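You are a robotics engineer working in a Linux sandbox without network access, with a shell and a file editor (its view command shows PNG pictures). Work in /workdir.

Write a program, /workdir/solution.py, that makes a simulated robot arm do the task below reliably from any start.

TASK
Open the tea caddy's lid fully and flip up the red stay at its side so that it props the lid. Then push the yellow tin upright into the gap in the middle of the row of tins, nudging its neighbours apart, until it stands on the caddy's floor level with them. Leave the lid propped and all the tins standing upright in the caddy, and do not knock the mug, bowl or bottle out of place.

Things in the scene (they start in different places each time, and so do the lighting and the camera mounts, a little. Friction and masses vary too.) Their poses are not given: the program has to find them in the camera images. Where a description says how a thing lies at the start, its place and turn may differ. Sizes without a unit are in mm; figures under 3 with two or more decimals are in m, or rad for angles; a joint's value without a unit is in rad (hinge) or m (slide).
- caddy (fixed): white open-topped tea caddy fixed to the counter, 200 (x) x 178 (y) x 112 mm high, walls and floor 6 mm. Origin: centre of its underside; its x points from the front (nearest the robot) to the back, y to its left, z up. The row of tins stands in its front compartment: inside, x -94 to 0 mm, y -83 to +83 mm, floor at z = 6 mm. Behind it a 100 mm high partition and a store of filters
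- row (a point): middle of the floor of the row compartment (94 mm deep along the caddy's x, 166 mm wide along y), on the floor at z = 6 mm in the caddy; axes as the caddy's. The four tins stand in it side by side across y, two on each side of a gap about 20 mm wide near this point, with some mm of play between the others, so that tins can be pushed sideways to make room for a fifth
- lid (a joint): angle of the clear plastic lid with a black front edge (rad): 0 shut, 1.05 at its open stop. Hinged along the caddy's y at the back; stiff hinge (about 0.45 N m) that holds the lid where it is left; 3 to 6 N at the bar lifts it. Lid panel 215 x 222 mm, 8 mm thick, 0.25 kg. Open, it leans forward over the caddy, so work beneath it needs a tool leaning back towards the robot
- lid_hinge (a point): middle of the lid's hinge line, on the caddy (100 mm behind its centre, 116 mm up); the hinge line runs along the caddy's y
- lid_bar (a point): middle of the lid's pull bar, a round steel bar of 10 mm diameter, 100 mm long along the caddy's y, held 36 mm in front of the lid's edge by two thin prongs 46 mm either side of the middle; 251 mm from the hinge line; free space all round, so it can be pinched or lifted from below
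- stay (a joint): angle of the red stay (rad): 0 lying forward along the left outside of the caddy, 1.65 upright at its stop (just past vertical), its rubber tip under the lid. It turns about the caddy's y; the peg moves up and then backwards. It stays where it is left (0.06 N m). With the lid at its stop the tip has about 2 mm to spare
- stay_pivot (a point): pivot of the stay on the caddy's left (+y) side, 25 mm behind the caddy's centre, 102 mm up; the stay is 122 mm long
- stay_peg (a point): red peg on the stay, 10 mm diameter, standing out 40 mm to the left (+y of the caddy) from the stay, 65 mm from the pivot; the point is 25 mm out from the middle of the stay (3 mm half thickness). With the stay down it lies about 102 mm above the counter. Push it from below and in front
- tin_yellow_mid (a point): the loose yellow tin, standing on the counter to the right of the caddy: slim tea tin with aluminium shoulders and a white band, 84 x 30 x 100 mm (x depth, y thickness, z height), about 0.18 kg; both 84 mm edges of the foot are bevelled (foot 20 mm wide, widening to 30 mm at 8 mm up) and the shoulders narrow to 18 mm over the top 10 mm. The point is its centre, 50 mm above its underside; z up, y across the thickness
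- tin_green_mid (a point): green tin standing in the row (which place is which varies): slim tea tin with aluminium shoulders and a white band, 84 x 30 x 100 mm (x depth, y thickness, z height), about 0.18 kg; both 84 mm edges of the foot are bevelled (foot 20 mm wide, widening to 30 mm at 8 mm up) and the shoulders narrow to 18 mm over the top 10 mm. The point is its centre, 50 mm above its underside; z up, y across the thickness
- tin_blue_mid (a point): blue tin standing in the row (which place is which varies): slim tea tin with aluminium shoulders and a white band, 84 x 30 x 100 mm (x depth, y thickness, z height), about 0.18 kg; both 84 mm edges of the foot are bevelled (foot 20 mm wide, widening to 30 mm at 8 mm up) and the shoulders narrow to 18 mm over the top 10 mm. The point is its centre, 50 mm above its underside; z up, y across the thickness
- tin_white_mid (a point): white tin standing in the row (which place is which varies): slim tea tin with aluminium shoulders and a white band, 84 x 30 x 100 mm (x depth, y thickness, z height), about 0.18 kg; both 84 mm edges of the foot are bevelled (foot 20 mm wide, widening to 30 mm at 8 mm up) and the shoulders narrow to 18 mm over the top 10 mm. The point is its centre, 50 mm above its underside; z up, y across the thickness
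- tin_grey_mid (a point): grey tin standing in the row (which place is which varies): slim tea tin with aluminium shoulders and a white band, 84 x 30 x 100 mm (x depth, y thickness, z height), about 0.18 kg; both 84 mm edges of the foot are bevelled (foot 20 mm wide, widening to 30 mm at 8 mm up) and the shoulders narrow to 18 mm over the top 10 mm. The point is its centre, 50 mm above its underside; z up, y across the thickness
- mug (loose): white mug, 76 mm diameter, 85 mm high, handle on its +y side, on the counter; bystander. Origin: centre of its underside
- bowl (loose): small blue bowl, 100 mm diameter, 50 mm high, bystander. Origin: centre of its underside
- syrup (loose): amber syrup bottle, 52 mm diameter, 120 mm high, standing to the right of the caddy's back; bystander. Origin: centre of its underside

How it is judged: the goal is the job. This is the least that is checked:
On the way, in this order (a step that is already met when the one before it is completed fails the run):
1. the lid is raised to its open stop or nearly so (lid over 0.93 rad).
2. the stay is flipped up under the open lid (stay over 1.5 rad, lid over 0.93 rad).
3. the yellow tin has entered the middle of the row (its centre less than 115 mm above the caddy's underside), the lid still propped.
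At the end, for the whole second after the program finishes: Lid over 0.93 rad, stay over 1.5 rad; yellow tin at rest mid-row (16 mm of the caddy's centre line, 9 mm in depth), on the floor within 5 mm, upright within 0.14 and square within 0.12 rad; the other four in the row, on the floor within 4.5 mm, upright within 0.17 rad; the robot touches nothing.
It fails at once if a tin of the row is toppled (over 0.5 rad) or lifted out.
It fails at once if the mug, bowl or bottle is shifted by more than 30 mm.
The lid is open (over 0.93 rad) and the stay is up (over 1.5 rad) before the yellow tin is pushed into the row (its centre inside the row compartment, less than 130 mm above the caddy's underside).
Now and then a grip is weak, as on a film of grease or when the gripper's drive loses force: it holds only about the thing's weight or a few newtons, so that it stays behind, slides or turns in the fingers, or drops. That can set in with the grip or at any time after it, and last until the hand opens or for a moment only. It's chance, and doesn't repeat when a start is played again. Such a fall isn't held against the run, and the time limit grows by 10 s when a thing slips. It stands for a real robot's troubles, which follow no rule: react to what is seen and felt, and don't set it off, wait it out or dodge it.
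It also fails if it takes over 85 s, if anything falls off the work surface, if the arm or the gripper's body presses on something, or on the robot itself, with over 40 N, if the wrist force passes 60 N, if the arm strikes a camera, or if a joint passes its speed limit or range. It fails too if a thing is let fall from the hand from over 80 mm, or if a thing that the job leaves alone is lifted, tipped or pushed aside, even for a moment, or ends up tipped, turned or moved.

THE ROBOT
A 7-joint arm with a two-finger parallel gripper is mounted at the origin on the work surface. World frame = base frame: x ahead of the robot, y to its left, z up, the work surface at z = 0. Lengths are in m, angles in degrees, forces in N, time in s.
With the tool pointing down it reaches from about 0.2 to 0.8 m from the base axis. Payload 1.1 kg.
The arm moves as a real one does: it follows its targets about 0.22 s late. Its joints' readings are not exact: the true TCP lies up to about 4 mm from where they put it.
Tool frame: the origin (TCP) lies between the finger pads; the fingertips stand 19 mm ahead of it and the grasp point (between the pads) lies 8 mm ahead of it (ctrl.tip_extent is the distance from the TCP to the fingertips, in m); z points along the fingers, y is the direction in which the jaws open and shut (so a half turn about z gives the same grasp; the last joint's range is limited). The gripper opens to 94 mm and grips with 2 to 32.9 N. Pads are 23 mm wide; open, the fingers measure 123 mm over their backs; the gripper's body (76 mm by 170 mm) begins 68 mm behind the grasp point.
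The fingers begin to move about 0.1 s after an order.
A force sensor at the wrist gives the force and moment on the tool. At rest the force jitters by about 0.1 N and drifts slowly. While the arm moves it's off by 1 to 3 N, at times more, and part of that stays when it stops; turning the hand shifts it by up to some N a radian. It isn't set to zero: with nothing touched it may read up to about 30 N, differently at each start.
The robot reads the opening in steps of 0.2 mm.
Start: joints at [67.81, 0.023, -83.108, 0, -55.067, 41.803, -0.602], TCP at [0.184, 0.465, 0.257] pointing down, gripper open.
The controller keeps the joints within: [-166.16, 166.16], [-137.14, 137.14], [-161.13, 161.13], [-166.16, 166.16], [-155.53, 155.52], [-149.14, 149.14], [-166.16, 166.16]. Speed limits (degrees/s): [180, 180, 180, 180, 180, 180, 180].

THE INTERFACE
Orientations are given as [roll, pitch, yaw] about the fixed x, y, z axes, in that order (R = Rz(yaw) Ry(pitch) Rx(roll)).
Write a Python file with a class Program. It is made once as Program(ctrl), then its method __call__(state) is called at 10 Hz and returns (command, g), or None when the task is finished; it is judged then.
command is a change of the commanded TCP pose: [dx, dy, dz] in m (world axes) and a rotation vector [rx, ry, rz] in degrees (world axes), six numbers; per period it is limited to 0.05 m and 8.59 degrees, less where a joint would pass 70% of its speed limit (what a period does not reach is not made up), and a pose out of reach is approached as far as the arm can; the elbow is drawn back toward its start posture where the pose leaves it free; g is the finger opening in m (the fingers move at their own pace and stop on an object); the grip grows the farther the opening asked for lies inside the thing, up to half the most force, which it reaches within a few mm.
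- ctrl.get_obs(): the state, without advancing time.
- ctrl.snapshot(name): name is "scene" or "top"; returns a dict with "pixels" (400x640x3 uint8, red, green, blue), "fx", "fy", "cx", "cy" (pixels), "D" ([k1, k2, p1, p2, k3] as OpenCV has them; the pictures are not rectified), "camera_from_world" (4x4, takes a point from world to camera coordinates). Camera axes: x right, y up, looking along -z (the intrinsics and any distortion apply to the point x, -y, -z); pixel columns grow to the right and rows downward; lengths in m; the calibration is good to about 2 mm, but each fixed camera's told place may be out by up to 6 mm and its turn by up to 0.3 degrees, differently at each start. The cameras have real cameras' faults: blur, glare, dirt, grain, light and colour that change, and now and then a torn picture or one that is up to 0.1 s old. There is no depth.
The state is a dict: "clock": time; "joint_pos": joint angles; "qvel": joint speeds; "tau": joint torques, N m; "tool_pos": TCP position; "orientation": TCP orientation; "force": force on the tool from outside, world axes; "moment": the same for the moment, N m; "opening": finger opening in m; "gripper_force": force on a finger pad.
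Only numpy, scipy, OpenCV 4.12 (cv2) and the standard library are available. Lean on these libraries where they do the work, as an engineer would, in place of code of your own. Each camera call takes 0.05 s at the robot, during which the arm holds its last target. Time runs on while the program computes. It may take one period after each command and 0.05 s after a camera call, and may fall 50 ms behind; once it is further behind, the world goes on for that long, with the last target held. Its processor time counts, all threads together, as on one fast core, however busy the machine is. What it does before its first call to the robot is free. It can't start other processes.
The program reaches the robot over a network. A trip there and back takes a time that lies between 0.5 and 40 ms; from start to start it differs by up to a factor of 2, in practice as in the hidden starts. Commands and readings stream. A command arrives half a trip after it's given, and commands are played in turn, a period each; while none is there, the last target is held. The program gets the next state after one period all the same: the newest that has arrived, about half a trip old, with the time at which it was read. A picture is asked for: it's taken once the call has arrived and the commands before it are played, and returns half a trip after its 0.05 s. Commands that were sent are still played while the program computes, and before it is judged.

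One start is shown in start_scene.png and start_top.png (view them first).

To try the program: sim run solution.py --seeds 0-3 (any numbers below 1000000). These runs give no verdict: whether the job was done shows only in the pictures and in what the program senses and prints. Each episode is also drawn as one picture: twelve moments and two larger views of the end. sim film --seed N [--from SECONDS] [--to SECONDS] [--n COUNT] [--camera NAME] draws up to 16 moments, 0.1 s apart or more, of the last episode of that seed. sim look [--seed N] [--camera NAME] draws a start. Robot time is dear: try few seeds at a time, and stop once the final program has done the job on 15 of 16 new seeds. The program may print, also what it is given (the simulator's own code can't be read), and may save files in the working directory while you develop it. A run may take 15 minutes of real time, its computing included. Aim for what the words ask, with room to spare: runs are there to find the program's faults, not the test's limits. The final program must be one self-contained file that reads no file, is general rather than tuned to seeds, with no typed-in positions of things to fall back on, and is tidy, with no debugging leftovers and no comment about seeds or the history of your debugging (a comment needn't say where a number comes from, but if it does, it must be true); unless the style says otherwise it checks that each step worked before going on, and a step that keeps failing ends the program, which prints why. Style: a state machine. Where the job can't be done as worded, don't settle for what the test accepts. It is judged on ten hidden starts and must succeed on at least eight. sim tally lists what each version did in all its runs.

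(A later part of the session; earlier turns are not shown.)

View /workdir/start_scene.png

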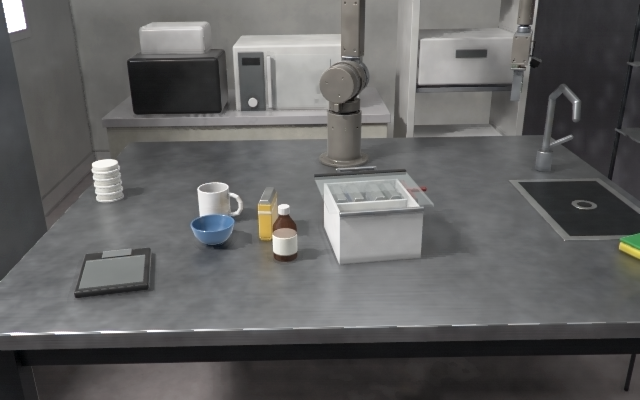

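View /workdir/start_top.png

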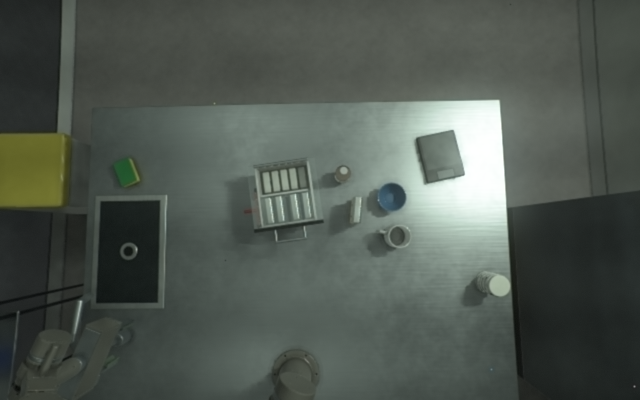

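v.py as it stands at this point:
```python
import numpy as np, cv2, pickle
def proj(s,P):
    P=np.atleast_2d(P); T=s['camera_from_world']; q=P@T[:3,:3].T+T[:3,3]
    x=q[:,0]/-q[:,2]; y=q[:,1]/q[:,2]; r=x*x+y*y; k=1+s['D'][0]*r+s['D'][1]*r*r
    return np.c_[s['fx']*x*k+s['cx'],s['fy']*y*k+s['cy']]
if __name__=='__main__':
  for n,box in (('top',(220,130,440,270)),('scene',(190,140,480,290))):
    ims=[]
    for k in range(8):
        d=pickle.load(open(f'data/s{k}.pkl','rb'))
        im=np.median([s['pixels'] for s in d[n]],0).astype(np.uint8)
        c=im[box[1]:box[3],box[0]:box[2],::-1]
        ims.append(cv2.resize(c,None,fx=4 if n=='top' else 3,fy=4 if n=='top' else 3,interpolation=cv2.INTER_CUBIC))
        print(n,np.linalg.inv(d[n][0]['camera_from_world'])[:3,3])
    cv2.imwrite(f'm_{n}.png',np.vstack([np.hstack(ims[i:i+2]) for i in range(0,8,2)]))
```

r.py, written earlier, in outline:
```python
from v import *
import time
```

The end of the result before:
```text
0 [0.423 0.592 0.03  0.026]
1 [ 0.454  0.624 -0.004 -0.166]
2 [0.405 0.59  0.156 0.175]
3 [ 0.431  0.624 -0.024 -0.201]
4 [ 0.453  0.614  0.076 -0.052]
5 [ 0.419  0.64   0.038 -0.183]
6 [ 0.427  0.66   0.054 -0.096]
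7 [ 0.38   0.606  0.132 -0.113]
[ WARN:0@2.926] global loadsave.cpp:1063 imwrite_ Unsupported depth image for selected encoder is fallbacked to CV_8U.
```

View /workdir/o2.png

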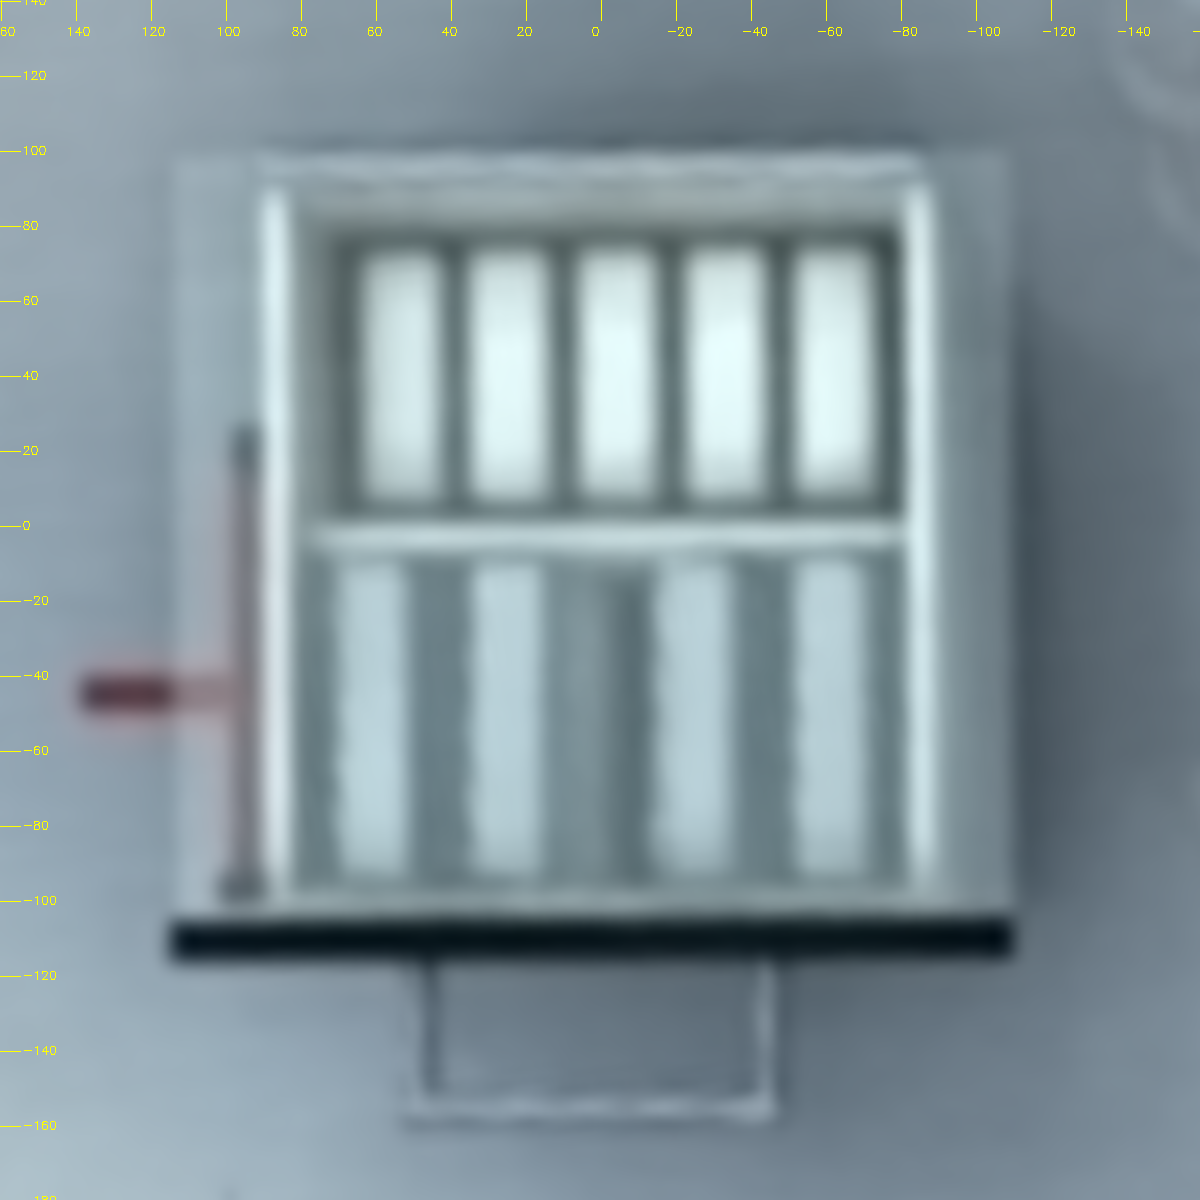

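```bash
cd /workdir; cat > a.py <<'E'
from v import *
log,pics=pickle.load(open('data/t1.pkl','rb'))
o=[]
for i in (0,1,3,4,5,6):
    st,a,b=pics[i]
    for s,w in((a,60),(b,50)):
        u,v=proj(s,st['tool_pos']+[0,0,.04])[0]
        o.append(cv2.resize(cv2.getRectSubPix(s['pixels'],(2*w,2*w),(u,v)),(440,440),interpolation=cv2.INTER_CUBIC))
cv2.imwrite('o.png',np.vstack([np.hstack(o[i:i+4]) for i in (0,4,8)])[:,:,::-1])
for s in log[:60:2]: print(round(s['clock'],2),s['tool_pos'].round(4),s['joint_pos'].round(0),s['force'].round(1),s['opening'])
E
python3 a.py
```

View /workdir/o.png

View /workdir/pics/film_9_0.png

```text
0.0 [0.1838 0.4646 0.2567] [ 68.   0. -83.   0. -55.  42.  -1.] [ 2.4  4.7 -7.8] 0.094068
0.18 [0.1838 0.4646 0.2567] [ 68.   0. -83.   0. -55.  42.  -1.] [ 2.5  4.8 -7.8] 0.094068
0.38 [0.1853 0.4628 0.2585] [ 68.  -1. -84.  -0. -55.  41.   0.] [ 1.8  5.3 -7. ] 0.094068
0.58 [0.1909 0.4451 0.2564] [ 67.  -5. -88.  -2. -56.  39.   2.] [ 1.3  5.1 -8.2] 0.094068
0.78 [0.201  0.4188 0.2546] [ 67. -11. -94.  -4. -57.  35.   6.] [ 2.   4.7 -7. ] 0.094068
0.98 [0.2143 0.3839 0.2517] [  66.  -18. -101.   -7.  -58.   31.   11.] [ 2.8  3.8 -7.9] 0.094068
1.18 [0.2298 0.343  0.2482] [  66.  -27. -108.  -11.  -59.   27.   18.] [ 4.6  3.6 -6.3] 0.094068
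1.38 [0.2466 0.2984 0.244 ] [  66.  -37. -116.  -16.  -61.   23.   25.] [ 5.3  5.1 -5.5] 0.094068
1.58 [0.2652 0.2513 0.2395] [  66.  -46. -124.  -22.  -64.   19.   32.] [ 4.8  3.9 -4.7] 0.094068
1.78 [0.2831 0.205  0.2349] [  66.  -56. -131.  -28.  -67.   17.   40.] [ 3.7  2.9 -5.3] 0.094068
1.98 [0.2985 0.1637 0.2307] [  67.  -65. -137.  -33.  -70.   15.   47.] [ 5.4  1.1 -4. ] 0.094068
2.18 [0.3117 0.1287 0.227 ] [  68.  -72. -142.  -39.  -74.   14.   52.] [ 4.6  1.2 -4.3] 0.094068
2.38 [0.3218 0.1019 0.2242] [  68.  -78. -146.  -42.  -77.   12.   56.] [ 5.  -0.1 -4.1] 0.094068
2.58 [0.3279 0.0858 0.2223] [  69.  -81. -148.  -45.  -79.   11.   58.] [ 5.3  0.1 -3.3] 0.094068
2.78 [0.3298 0.0813 0.2211] [  69.  -81. -148.  -46.  -80.   10.   59.] [ 5.7  0.3 -3.8] 0.094068
2.98 [0.3301 0.0807 0.2214] [  69.  -81. -148.  -46.  -81.    9.   60.] [ 5.4  0.2 -3.2] 0.094068
3.18 [0.3301 0.0803 0.2197] [  69.  -81. -148.  -46.  -81.    8.   60.] [ 5.4  0.1 -3.5] 0.094068
3.58 [0.3302 0.0805 0.2196] [  69.  -80. -148.  -46.  -82.    7.   60.] [ 5.3  0.1 -3.3] 0.08844
3.77 [0.3314 0.0826 0.2182] [  69.  -80. -148.  -46.  -83.    5.   59.] [ 5.6  0.  -2.3] 0.050049
3.98 [0.3308 0.0825 0.1983] [  65.  -83. -151.  -43.  -84.    0.   55.] [ 5.   0.3 -3.1] 0.009447
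4.17 [0.3304 0.0831 0.1713] [  58.  -85. -154.  -38.  -85.   -8.   48.] [ 5.3 -0.3 -2.9] 0.000402
4.38 [0.3304 0.0851 0.1445] [  46.  -84. -156.  -29.  -87.  -20.   37.] [ 4.3  1.8 -3.1] 0.000402
4.58 [0.3286 0.084  0.1153] [  33.  -73. -155.  -19.  -91.  -39.   25.] [ 5.   1.4 -4. ] 0.000402
4.78 [0.3282 0.0799 0.1015] [  28.  -61. -153.  -17.  -96.  -55.   22.] [ 4.7  0.7 -3.4] 0.000402
4.97 [0.3288 0.0804 0.1001] [  27.  -58. -152.  -17.  -97.  -59.   22.] [ 5.   1.  -3.4] 0.000402
5.17 [0.3299 0.0808 0.1018] [  27.  -57. -152.  -17.  -97.  -60.   22.] [ 4.8  0.8 -3.3] 0.000402
5.56 [0.3299 0.0806 0.1017] [  27.  -57. -152.  -17.  -97.  -60.   22.] [ 5.1  1.1 -3.2] 0.000402
5.76 [0.3294 0.0787 0.102 ] [  26.  -59. -152.  -16.  -96.  -57.   20.] [ 5.5  1.  -2.8] 0.000402
5.96 [0.3268 0.072  0.1026] [  26.  -74. -156.  -14.  -91.  -42.   19.] [ 5.4  1.7 -3. ] 0.000402
6.16 [0.3251 0.0619 0.0991] [  38.  -80. -160.  -26.  -93.  -35.   35.] [ 4.9  1.2 -2.2] 0.000402
```

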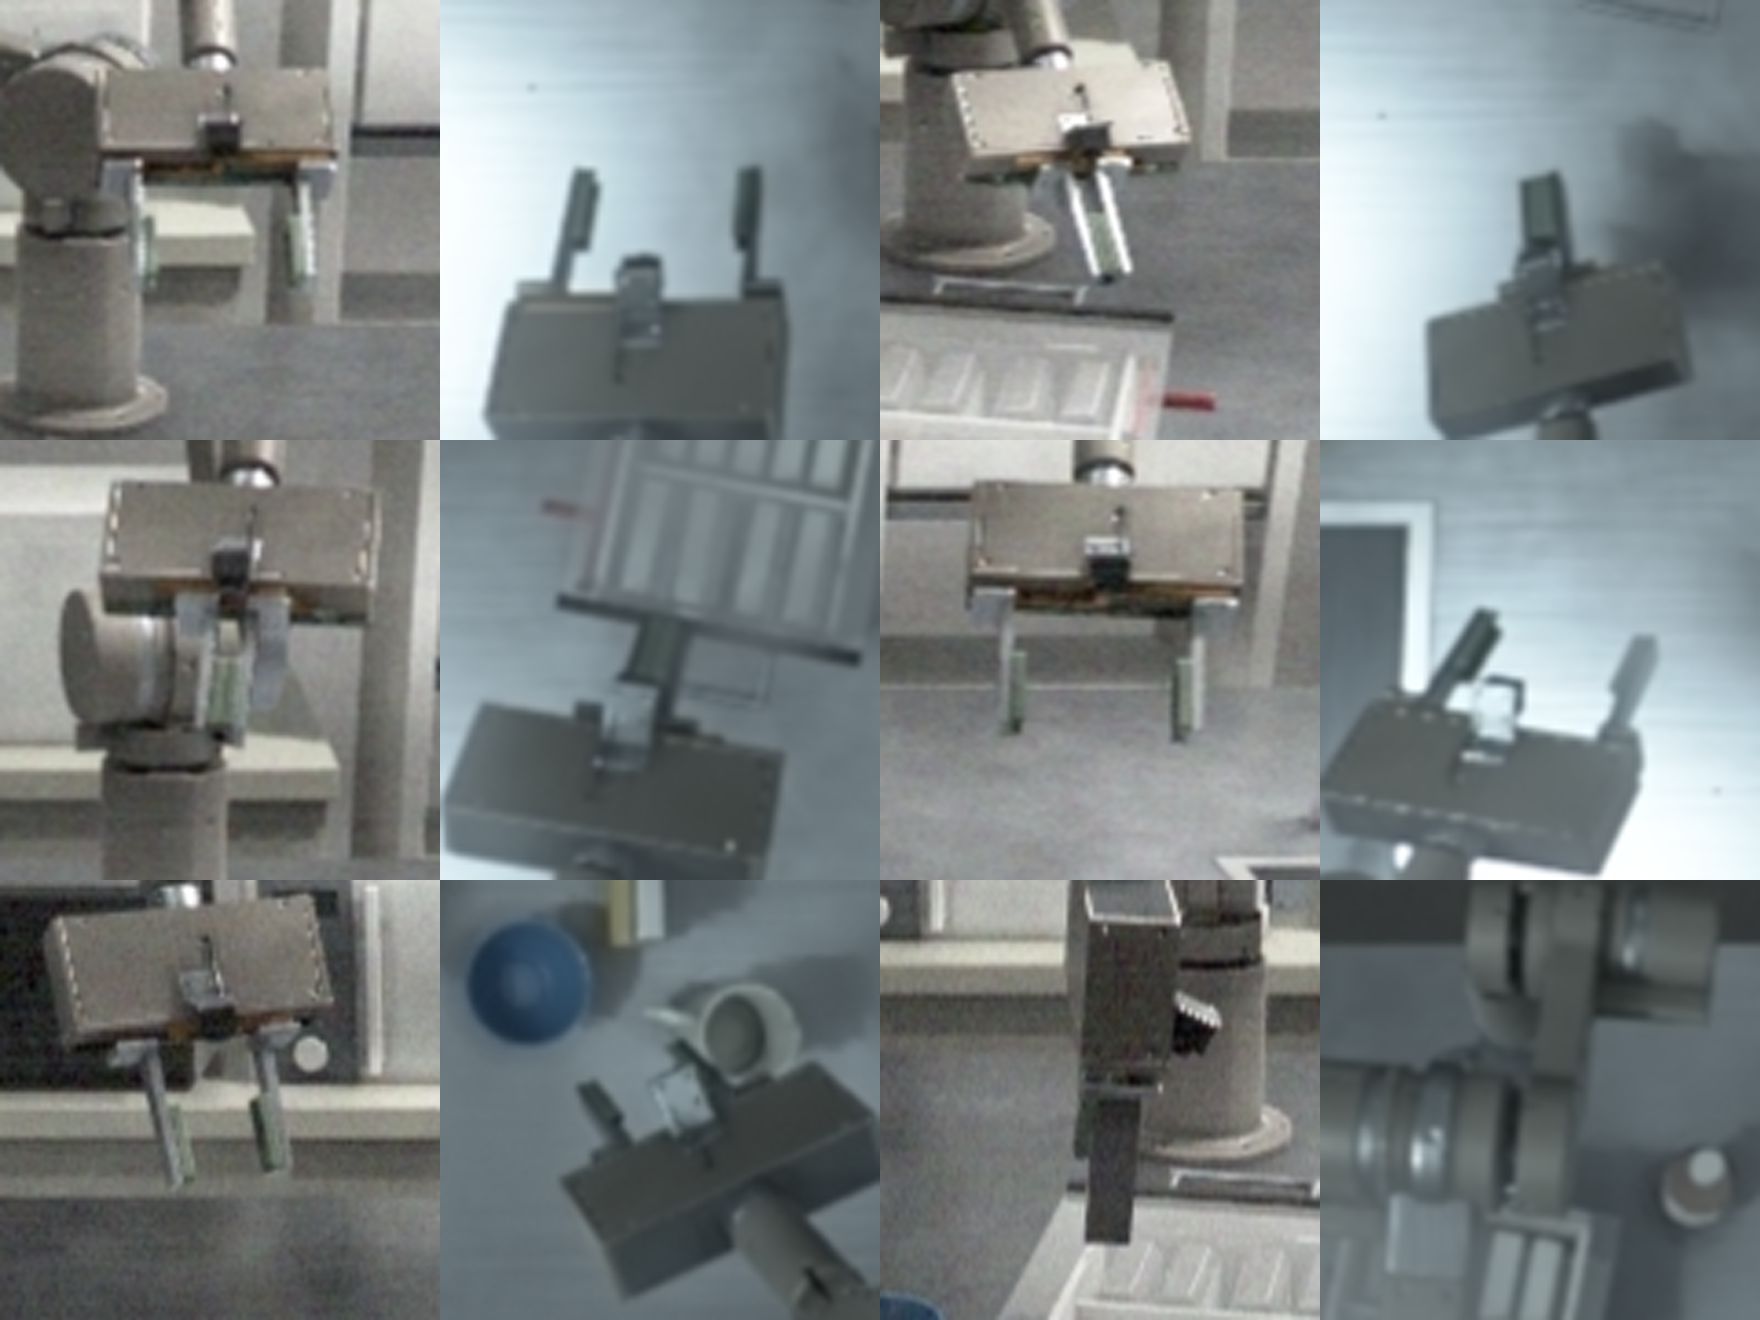

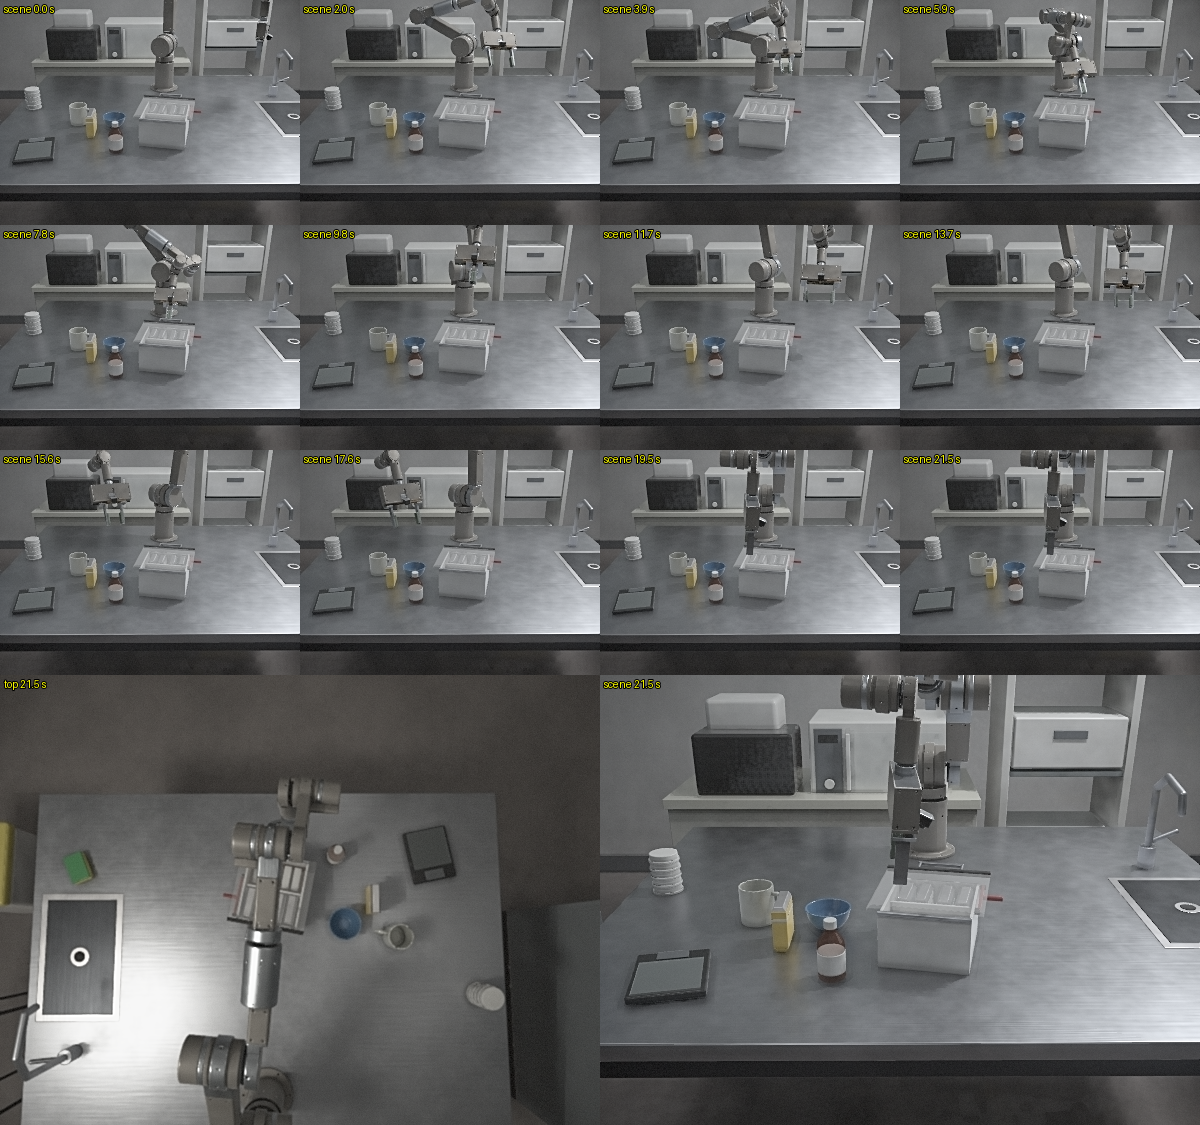

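```bash
cd /workdir; cat > p1.py <<'E'
"""Open the tea caddy, prop its lid with the stay and push the yellow tin into the row.

The cameras find the caddy and the tin; touching the caddy with the fingers and with the
held tin then removes the camera and arm errors. Lengths are in m, forces in N.
"""
import cv2
import numpy as np
from scipy.optimize import minimize
from scipy.spatial.transform import Rotation

cv2.setNumThreads(1)

X, Y, Z = np.eye(3)

# The caddy, in its own frame.
FRONT_X, SIDE_Y, RIM_Z, FLOOR_Z, ROW_X = -0.100, 0.089, 0.112, 0.006, -0.047
HINGE = np.array([0.100, 0.0, 0.116])
BAR_REACH, EDGE_REACH, LID_HALF_WIDTH, LID_STOP = 0.251, 0.209, 0.111, 1.05
PIVOT = np.array([0.025, 0.122, 0.102])  # on the stay's axis, level with the peg's free part
PEG_REACH, STAY_STOP = 0.065, 1.65
ROD_RADIUS = 0.005  # of the bar and of the peg

# A tin, measured from the middle of its underside.
TIN_HALF_DEPTH, TIN_HALF_THICK, TIN_HALF_TOP = 0.042, 0.015, 0.009
TIN_HEIGHT, TIN_SHOULDER = 0.100, 0.090


def yaw_matrix(yaw):
    """Rotation matrix about z, or a stack of them."""
    return Rotation.from_rotvec(np.multiply.outer(yaw, Z)).as_matrix()


def swung(pivot, reach, angle):
    """Point at `reach` from a hinge along y: in front of it at angle 0, then swinging up."""
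    return pivot + reach * np.array([-np.cos(angle), 0.0, np.sin(angle)])


def grid(*axes):
    return np.stack(np.meshgrid(*axes, indexing="ij"), -1).reshape(-1, len(axes))


class Frame:
    """An upright frame in the world."""

    def __init__(self, origin, yaw):
        self.origin, self.yaw, self.axes = np.array(origin, float), yaw, yaw_matrix(yaw)

    def world(self, point):
        return self.origin + np.asarray(point) @ self.axes.T

    def local(self, point):
        return (np.asarray(point) - self.origin) @ self.axes

    def lean(self, degrees):
        """Tool orientation with the jaws along y and the wrist leaning towards -x."""
        return Rotation.from_euler("yz", [np.pi - np.radians(degrees), self.yaw])


# ---------------------------------------------------------------- vision

class View:
    """The median of a few snapshots of one camera, as maps that are sampled at world points."""

    def __init__(self, shots):
        shot = shots[0]
        self.pose = np.asarray(shot["camera_from_world"])
        self.eye = np.linalg.inv(self.pose)[:3, 3]
        self.focal = np.array([shot["fx"], shot["fy"]])
        self.centre = np.array([shot["cx"], shot["cy"]])
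        self.radial = shot["D"][[4, 1, 0]]
        rgb = np.sort([s["pixels"] for s in shots], axis=0)[len(shots) // 2].astype(np.float32)
        cast = np.median(rgb[120:300:4, 120:520:4], axis=(0, 1))
        rgb = cv2.GaussianBlur(rgb * (cast.mean() / cast), (0, 0), 0.6)
        red, green, blue = cv2.split(rgb)
        self.grey = np.log((red + green + blue) / 3 + 10)
        self.yellow = (np.minimum(red, green) - blue) / (red + 20)
        self.red = (red - np.maximum(green, blue)) / (red + 20)

    def project(self, points):
        cam = points @ self.pose[:3, :3].T + self.pose[:3, 3]
        flat = cam[..., :2] / cam[..., 2:] * [-1, 1]
        r2 = (flat ** 2).sum(-1, keepdims=True)
        return flat * (1 + r2 * np.polyval(self.radial, r2)) * self.focal + self.centre

    def sample(self, image, points):
        pixels = self.project(points).astype(np.float32)
        rows = pixels.reshape(-1, pixels.shape[-2], 2)
        values = cv2.remap(image, rows, None, cv2.INTER_LINEAR, borderMode=cv2.BORDER_REPLICATE)
        return values.reshape(pixels.shape[:-1])

    def ridge(self, image, points, across):
        """How much higher the map is on a line of points than on both sides of it."""
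        left, mid, right = (self.sample(image, points + k * across).mean(-1) for k in (-1, 0, 1))
        return mid - (left + right) / 2


def polish(score, start, steps):
    """Local maximum of `score` near `start`, and its value."""
    steps = np.asarray(steps)
    simplex = np.vstack([np.zeros(len(steps)), np.eye(len(steps))])
    best = minimize(lambda u: -score(start + u * steps), simplex[0], method="Nelder-Mead",
                    options=dict(initial_simplex=simplex, xatol=0.03, fatol=1e-3, maxfev=150))
    return start + best.x * steps, -best.fun


def lid_edge(angle):
    return swung(HINGE + 0.004 * Z, EDGE_REACH, angle) + np.outer(np.linspace(-1, 1, 40), 0.104 * Y)


def find_caddy(top):
    """Frame of the shut caddy from its black lid edge and white rims, or None."""
    lines = [(lid_edge(0.0), X, -1.0),
             (np.linspace([-0.09, 0.086, RIM_Z], [0.085, 0.086, RIM_Z], 40), Y, 1.0),
             (np.linspace([-0.09, -0.086, RIM_Z], [0.085, -0.086, RIM_Z], 40), Y, 1.0),
             (np.linspace([0.003, -0.075, 0.1], [0.003, 0.075, 0.1], 40), X, 0.5)]
    cell, half = 0.003, 50
    xs, ys = np.arange(0.2, 0.95, cell), np.arange(-0.45, 0.5, cell)
    plan = top.sample(top.grey, grid(xs, ys, [RIM_Z]).reshape(len(xs), len(ys), 3))
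    plan = plan - cv2.GaussianBlur(plan, (0, 0), 2.5)
    matches = []
    for yaw in np.radians(np.arange(-36, 37, 2)):
        template = np.zeros((2 * half + 1,) * 2, np.float32)
        for points, _, weight in lines:
            ends = np.rint((points[[0, -1]] @ yaw_matrix(yaw).T)[:, 1::-1] / cell + half).astype(int)
            cv2.line(template, ends[0].tolist(), ends[1].tolist(), weight, 2)
        _, value, _, (col, row) = cv2.minMaxLoc(cv2.matchTemplate(plan, template, cv2.TM_CCORR))
        matches.append((value / np.linalg.norm(template), xs[row + half], ys[col + half], yaw))

    def score(pose):
        frame = Frame([*pose[:2], 0], pose[2])
        total = sum(weight * top.ridge(top.grey, frame.world(points), frame.axes @ across * 0.007)
                    for points, across, weight in lines)
        for side in (-1, 1):
            end = swung(HINGE + 0.004 * Z, EDGE_REACH, 0) + np.outer([-0.003, 0.003], side * Y)
            inner, outer = top.sample(top.grey, frame.world(end + side * LID_HALF_WIDTH * Y))
            total += 0.25 * (outer - inner)
        return total

    pose, value = polish(score, np.array(max(matches)[1:]), [0.002, 0.002, 0.015])
    return Frame([*pose[:2], 0], pose[2]), value


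def placed(points, poses):
    """Tin-frame points in the world, for each standing pose (x, y, yaw)."""
    return points @ yaw_matrix(poses[:, 2]).transpose(0, 2, 1) + (poses * [1, 1, 0])[:, None]


def tin_outline_score(top, poses):
    """How well the top camera's edges and yellow patch fit a standing tin at each pose."""
    def contrast(image, start, end, across):
        points = np.linspace(start, end, 8)
        return (top.sample(image, placed(points + across, poses))
                - top.sample(image, placed(points - across, poses))).mean(-1)

    def strength(value):
        return np.sqrt(np.abs(value) + 0.02)

    eye = np.einsum("nij,ni->nj", yaw_matrix(poses[:, 2]), top.eye - poses * [1, 1, 0])
    total = 0.0
    for side in (-1, 1):
        y, x = side * TIN_HALF_TOP, side * TIN_HALF_DEPTH
        total += strength(contrast(top.grey, [-0.037, y, TIN_HEIGHT], [0.037, y, TIN_HEIGHT], 0.0025 * Y))
        total += strength(contrast(top.grey, [x, -0.007, TIN_HEIGHT], [x, 0.007, TIN_HEIGHT], 0.003 * X))
        y = side * TIN_HALF_THICK
        ends = [-0.037, y, TIN_SHOULDER], [0.037, y, TIN_SHOULDER]
        total += 0.5 * strength(contrast(top.grey, *ends, 0.0025 * Y))
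        face = grid(np.linspace(-0.038, 0.038, 7), [y], [0.02, 0.05])
        beyond = grid([-0.048, 0.048], [y], [0.02, 0.05])
        patch = (top.sample(top.yellow, placed(face, poses)).mean(-1)
                 - top.sample(top.yellow, placed(beyond, poses)).mean(-1)
                 + contrast(top.yellow, *ends, side * 0.003 * Y))
        total += 2 * patch * (side * eye[:, 1] > TIN_HALF_THICK)
    cap = grid(np.linspace(-0.035, 0.035, 6), [-0.006, 0.006], [TIN_HEIGHT])
    return total - 2 * np.abs(top.sample(top.yellow, placed(cap, poses))).mean(-1)


def tin_body_score(scene, poses):
    """How well the scene camera's yellow patch fits a standing tin at each pose."""
    yellow = np.clip(scene.yellow / 0.25, 0, 1)
    body = grid([-0.036, 0.0, 0.036], [-0.007, 0.007], [0.015, 0.04, 0.06])
    above = grid([-0.04, -0.02], [-0.007, 0.007], [0.105])
    return (scene.sample(yellow, placed(body, poses)).mean(-1)
            - scene.sample(yellow, placed(above, poses)).mean(-1))


def find_tin(top, scene, caddy):
    """Frame of the yellow tin standing on the counter, or None."""
    spots = grid(np.arange(0.25, 0.80, 0.006), np.arange(-0.55, 0.30, 0.004), [0.0])
    spots = spots[(np.abs(caddy.local(spots)[:, :2]) > [0.12, 0.10]).any(1)]
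    seen = tin_body_score(scene, spots)
    spots = spots[np.argsort(-seen)[:250]]
    poses = np.vstack([spots + yaw * Z for yaw in np.radians(np.arange(-45, 46, 5))])
    fit = tin_outline_score(top, poses) + tin_body_score(scene, poses)
    fits = [polish(lambda p: tin_outline_score(top, p[None])[0], pose, [0.003, 0.002, 0.05])
            for pose in poses[np.argsort(-fit)[:3]]]
    pose, value = max(fits, key=lambda f: f[1])
    return Frame([*pose[:2], 0], pose[2]), value, seen.max(), tin_body_score(scene,pose[None])[0],np.round([f[1] for f in fits],2)
E
cat > tv.py <<'E'
import sys,pickle,time,glob
from p1 import *
from r import rect
outs=[]
for f in sorted(glob.glob('data/s*.pkl')):
    d=pickle.load(open(f,'rb')); t0=time.process_time()
    top,sc=View(d['top'][:3]),View(d['scene'][:3]); t1=time.process_time()
    c,v=find_caddy(top); t2=time.process_time()
    t,*w=find_tin(top,sc,c); t3=time.process_time()
    print(f,c.origin.round(4),np.degrees(c.yaw).round(2),round(v,2),t.origin.round(3),np.degrees(t.yaw).round(1),w,np.round(np.diff([t0,t1,t2,t3]),2))
    ys=np.arange(-.1,.1,.0005); pr=top.sample(top.grey,c.world(grid(ys,np.linspace(-.08,-.015,20),[.106])[:,[1,0,2]].reshape(len(ys),20,3))).mean(1)
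    k=np.r_[-np.ones(10)*1.8,np.ones(36),-np.ones(10)*1.8]; q=np.convolve(pr,k,'same')
    print('   tins',[round(1000*ys[(m:=abs(ys-y0)<.012)][q[m].argmax()],1) for y0 in(-.06,-.025,.025,.06)])
    for vw,s in((top,d['top'][0]),(sc,d['scene'][0])):
        ctr=vw.project(t.world([0,0,.06])); w=25 if vw is top else 40; S=220/w/2*1.3
        im=cv2.warpAffine(s['pixels'],np.array([[S,0,143-S*ctr[0]],[0,S,143-S*ctr[1]]]),(286,286),flags=cv2.INTER_CUBIC)
        for hy,z in((.009,.1),(.015,.09),(.01,0)):
            P=t.world([[-.042,-hy,z],[.042,-hy,z],[.042,hy,z],[-.042,hy,z]])
            cv2.polylines(im,[((vw.project(P)-ctr)*S+143).round().astype(int)],True,(255,0,0))
        outs.append(im)
while len(outs)%6: outs.append(outs[0]*0)
cv2.imwrite('o.png',np.vstack([np.hstack(outs[i:i+6]) for i in range(0,len(outs),6)])[:,:,::-1])
E
python3 tv.py
```

View /workdir/o.png

```text
data/s0.pkl [0.5909 0.0311 0.    ] 1.62 1.12 [ 0.457 -0.38   0.   ] -4.7 [np.float64(2.5556328296661377), np.float32(0.9648501), np.float32(0.9540291), array([2.56, 2.55, 2.55])] [0.07 0.09 0.59]
   tins [np.float64(-62.0), np.float64(-27.0), np.float64(24.5), np.float64(61.0)]
data/s1.pkl [ 0.6229 -0.0021  0.    ] -9.47 1.35 [ 0.499 -0.178  0.   ] 17.5 [np.float64(2.386582136154175), np.float32(0.9986867), np.float32(0.80904275), array([2.39, 2.39, 2.39])] [0.05 0.11 0.58]
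   tins [np.float64(-57.0), np.float64(-20.0), np.float64(29.0), np.float64(64.0)]
data/s2.pkl [0.588  0.1564 0.    ] 10.0 1.15 [ 0.589 -0.281  0.   ] 3.0 [np.float64(2.8527274131774902), np.float32(0.9383332), np.float32(0.5960742), array([2.85, 2.85, 2.85])] [0.05 0.1  0.56]
   tins [np.float64(-62.5), np.float64(-27.0), np.float64(25.5), np.float64(60.0)]
data/s3.pkl [ 0.6225 -0.0229  0.    ] -11.59 0.84 [ 0.596 -0.325  0.   ] -1.2 [np.float64(2.669905185699463), np.float32(0.96305794), np.float32(0.9276977), array([2.67, 2.67, 2.67])] [0.05 0.1  0.54]
   tins [np.float64(-59.5), np.float64(-23.0), np.float64(23.0), np.float64(61.5)]
data/s4.pkl [0.612  0.0767 0.    ] -3.09 1.17 [ 0.453 -0.433  0.   ] 0.8 [np.float64(2.4138872623443604), np.float32(0.92966914), np.float32(0.8535966), array([2.41, 2.41, 2.41])] [0.06 0.11 0.61]
   tins [np.float64(-61.5), np.float64(-27.0), np.float64(27.0), np.float64(59.0)]
data/s5.pkl [0.6386 0.04   0.    ] -10.24 1.11 [ 0.45  -0.339  0.   ] -7.8 [np.float64(2.4578521251678467), np.float32(0.73006994), np.float32(0.6037471), array([2.46, 2.46, 2.45])] [0.05 0.1  0.54]
   tins [np.float64(-61.5), np.float64(-24.5), np.float64(26.0), np.float64(62.0)]
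data/s6.pkl [0.6564 0.0555 0.    ] -5.76 0.92 [ 0.615 -0.273  0.   ] 15.6 [np.float64(2.630436658859253), np.float32(0.9987266), np.float32(0.9354899), array([2.63, 2.63, 2.63])] [0.06 0.09 0.53]
   tins [np.float64(-61.5), np.float64(-22.0), np.float64(26.5), np.float64(61.0)]
data/s7.pkl [0.6049 0.1343 0.    ] -6.6 1.14 [ 0.576 -0.339  0.   ] -5.7 [np.float64(2.6571900844573975), np.float32(0.99425346), np.float32(0.9441196), array([2.66, 2.66, 2.66])] [0.05 0.09 0.49]
   tins [np.float64(-60.0), np.float64(-25.5), np.float64(24.5), np.float64(61.5)]
```

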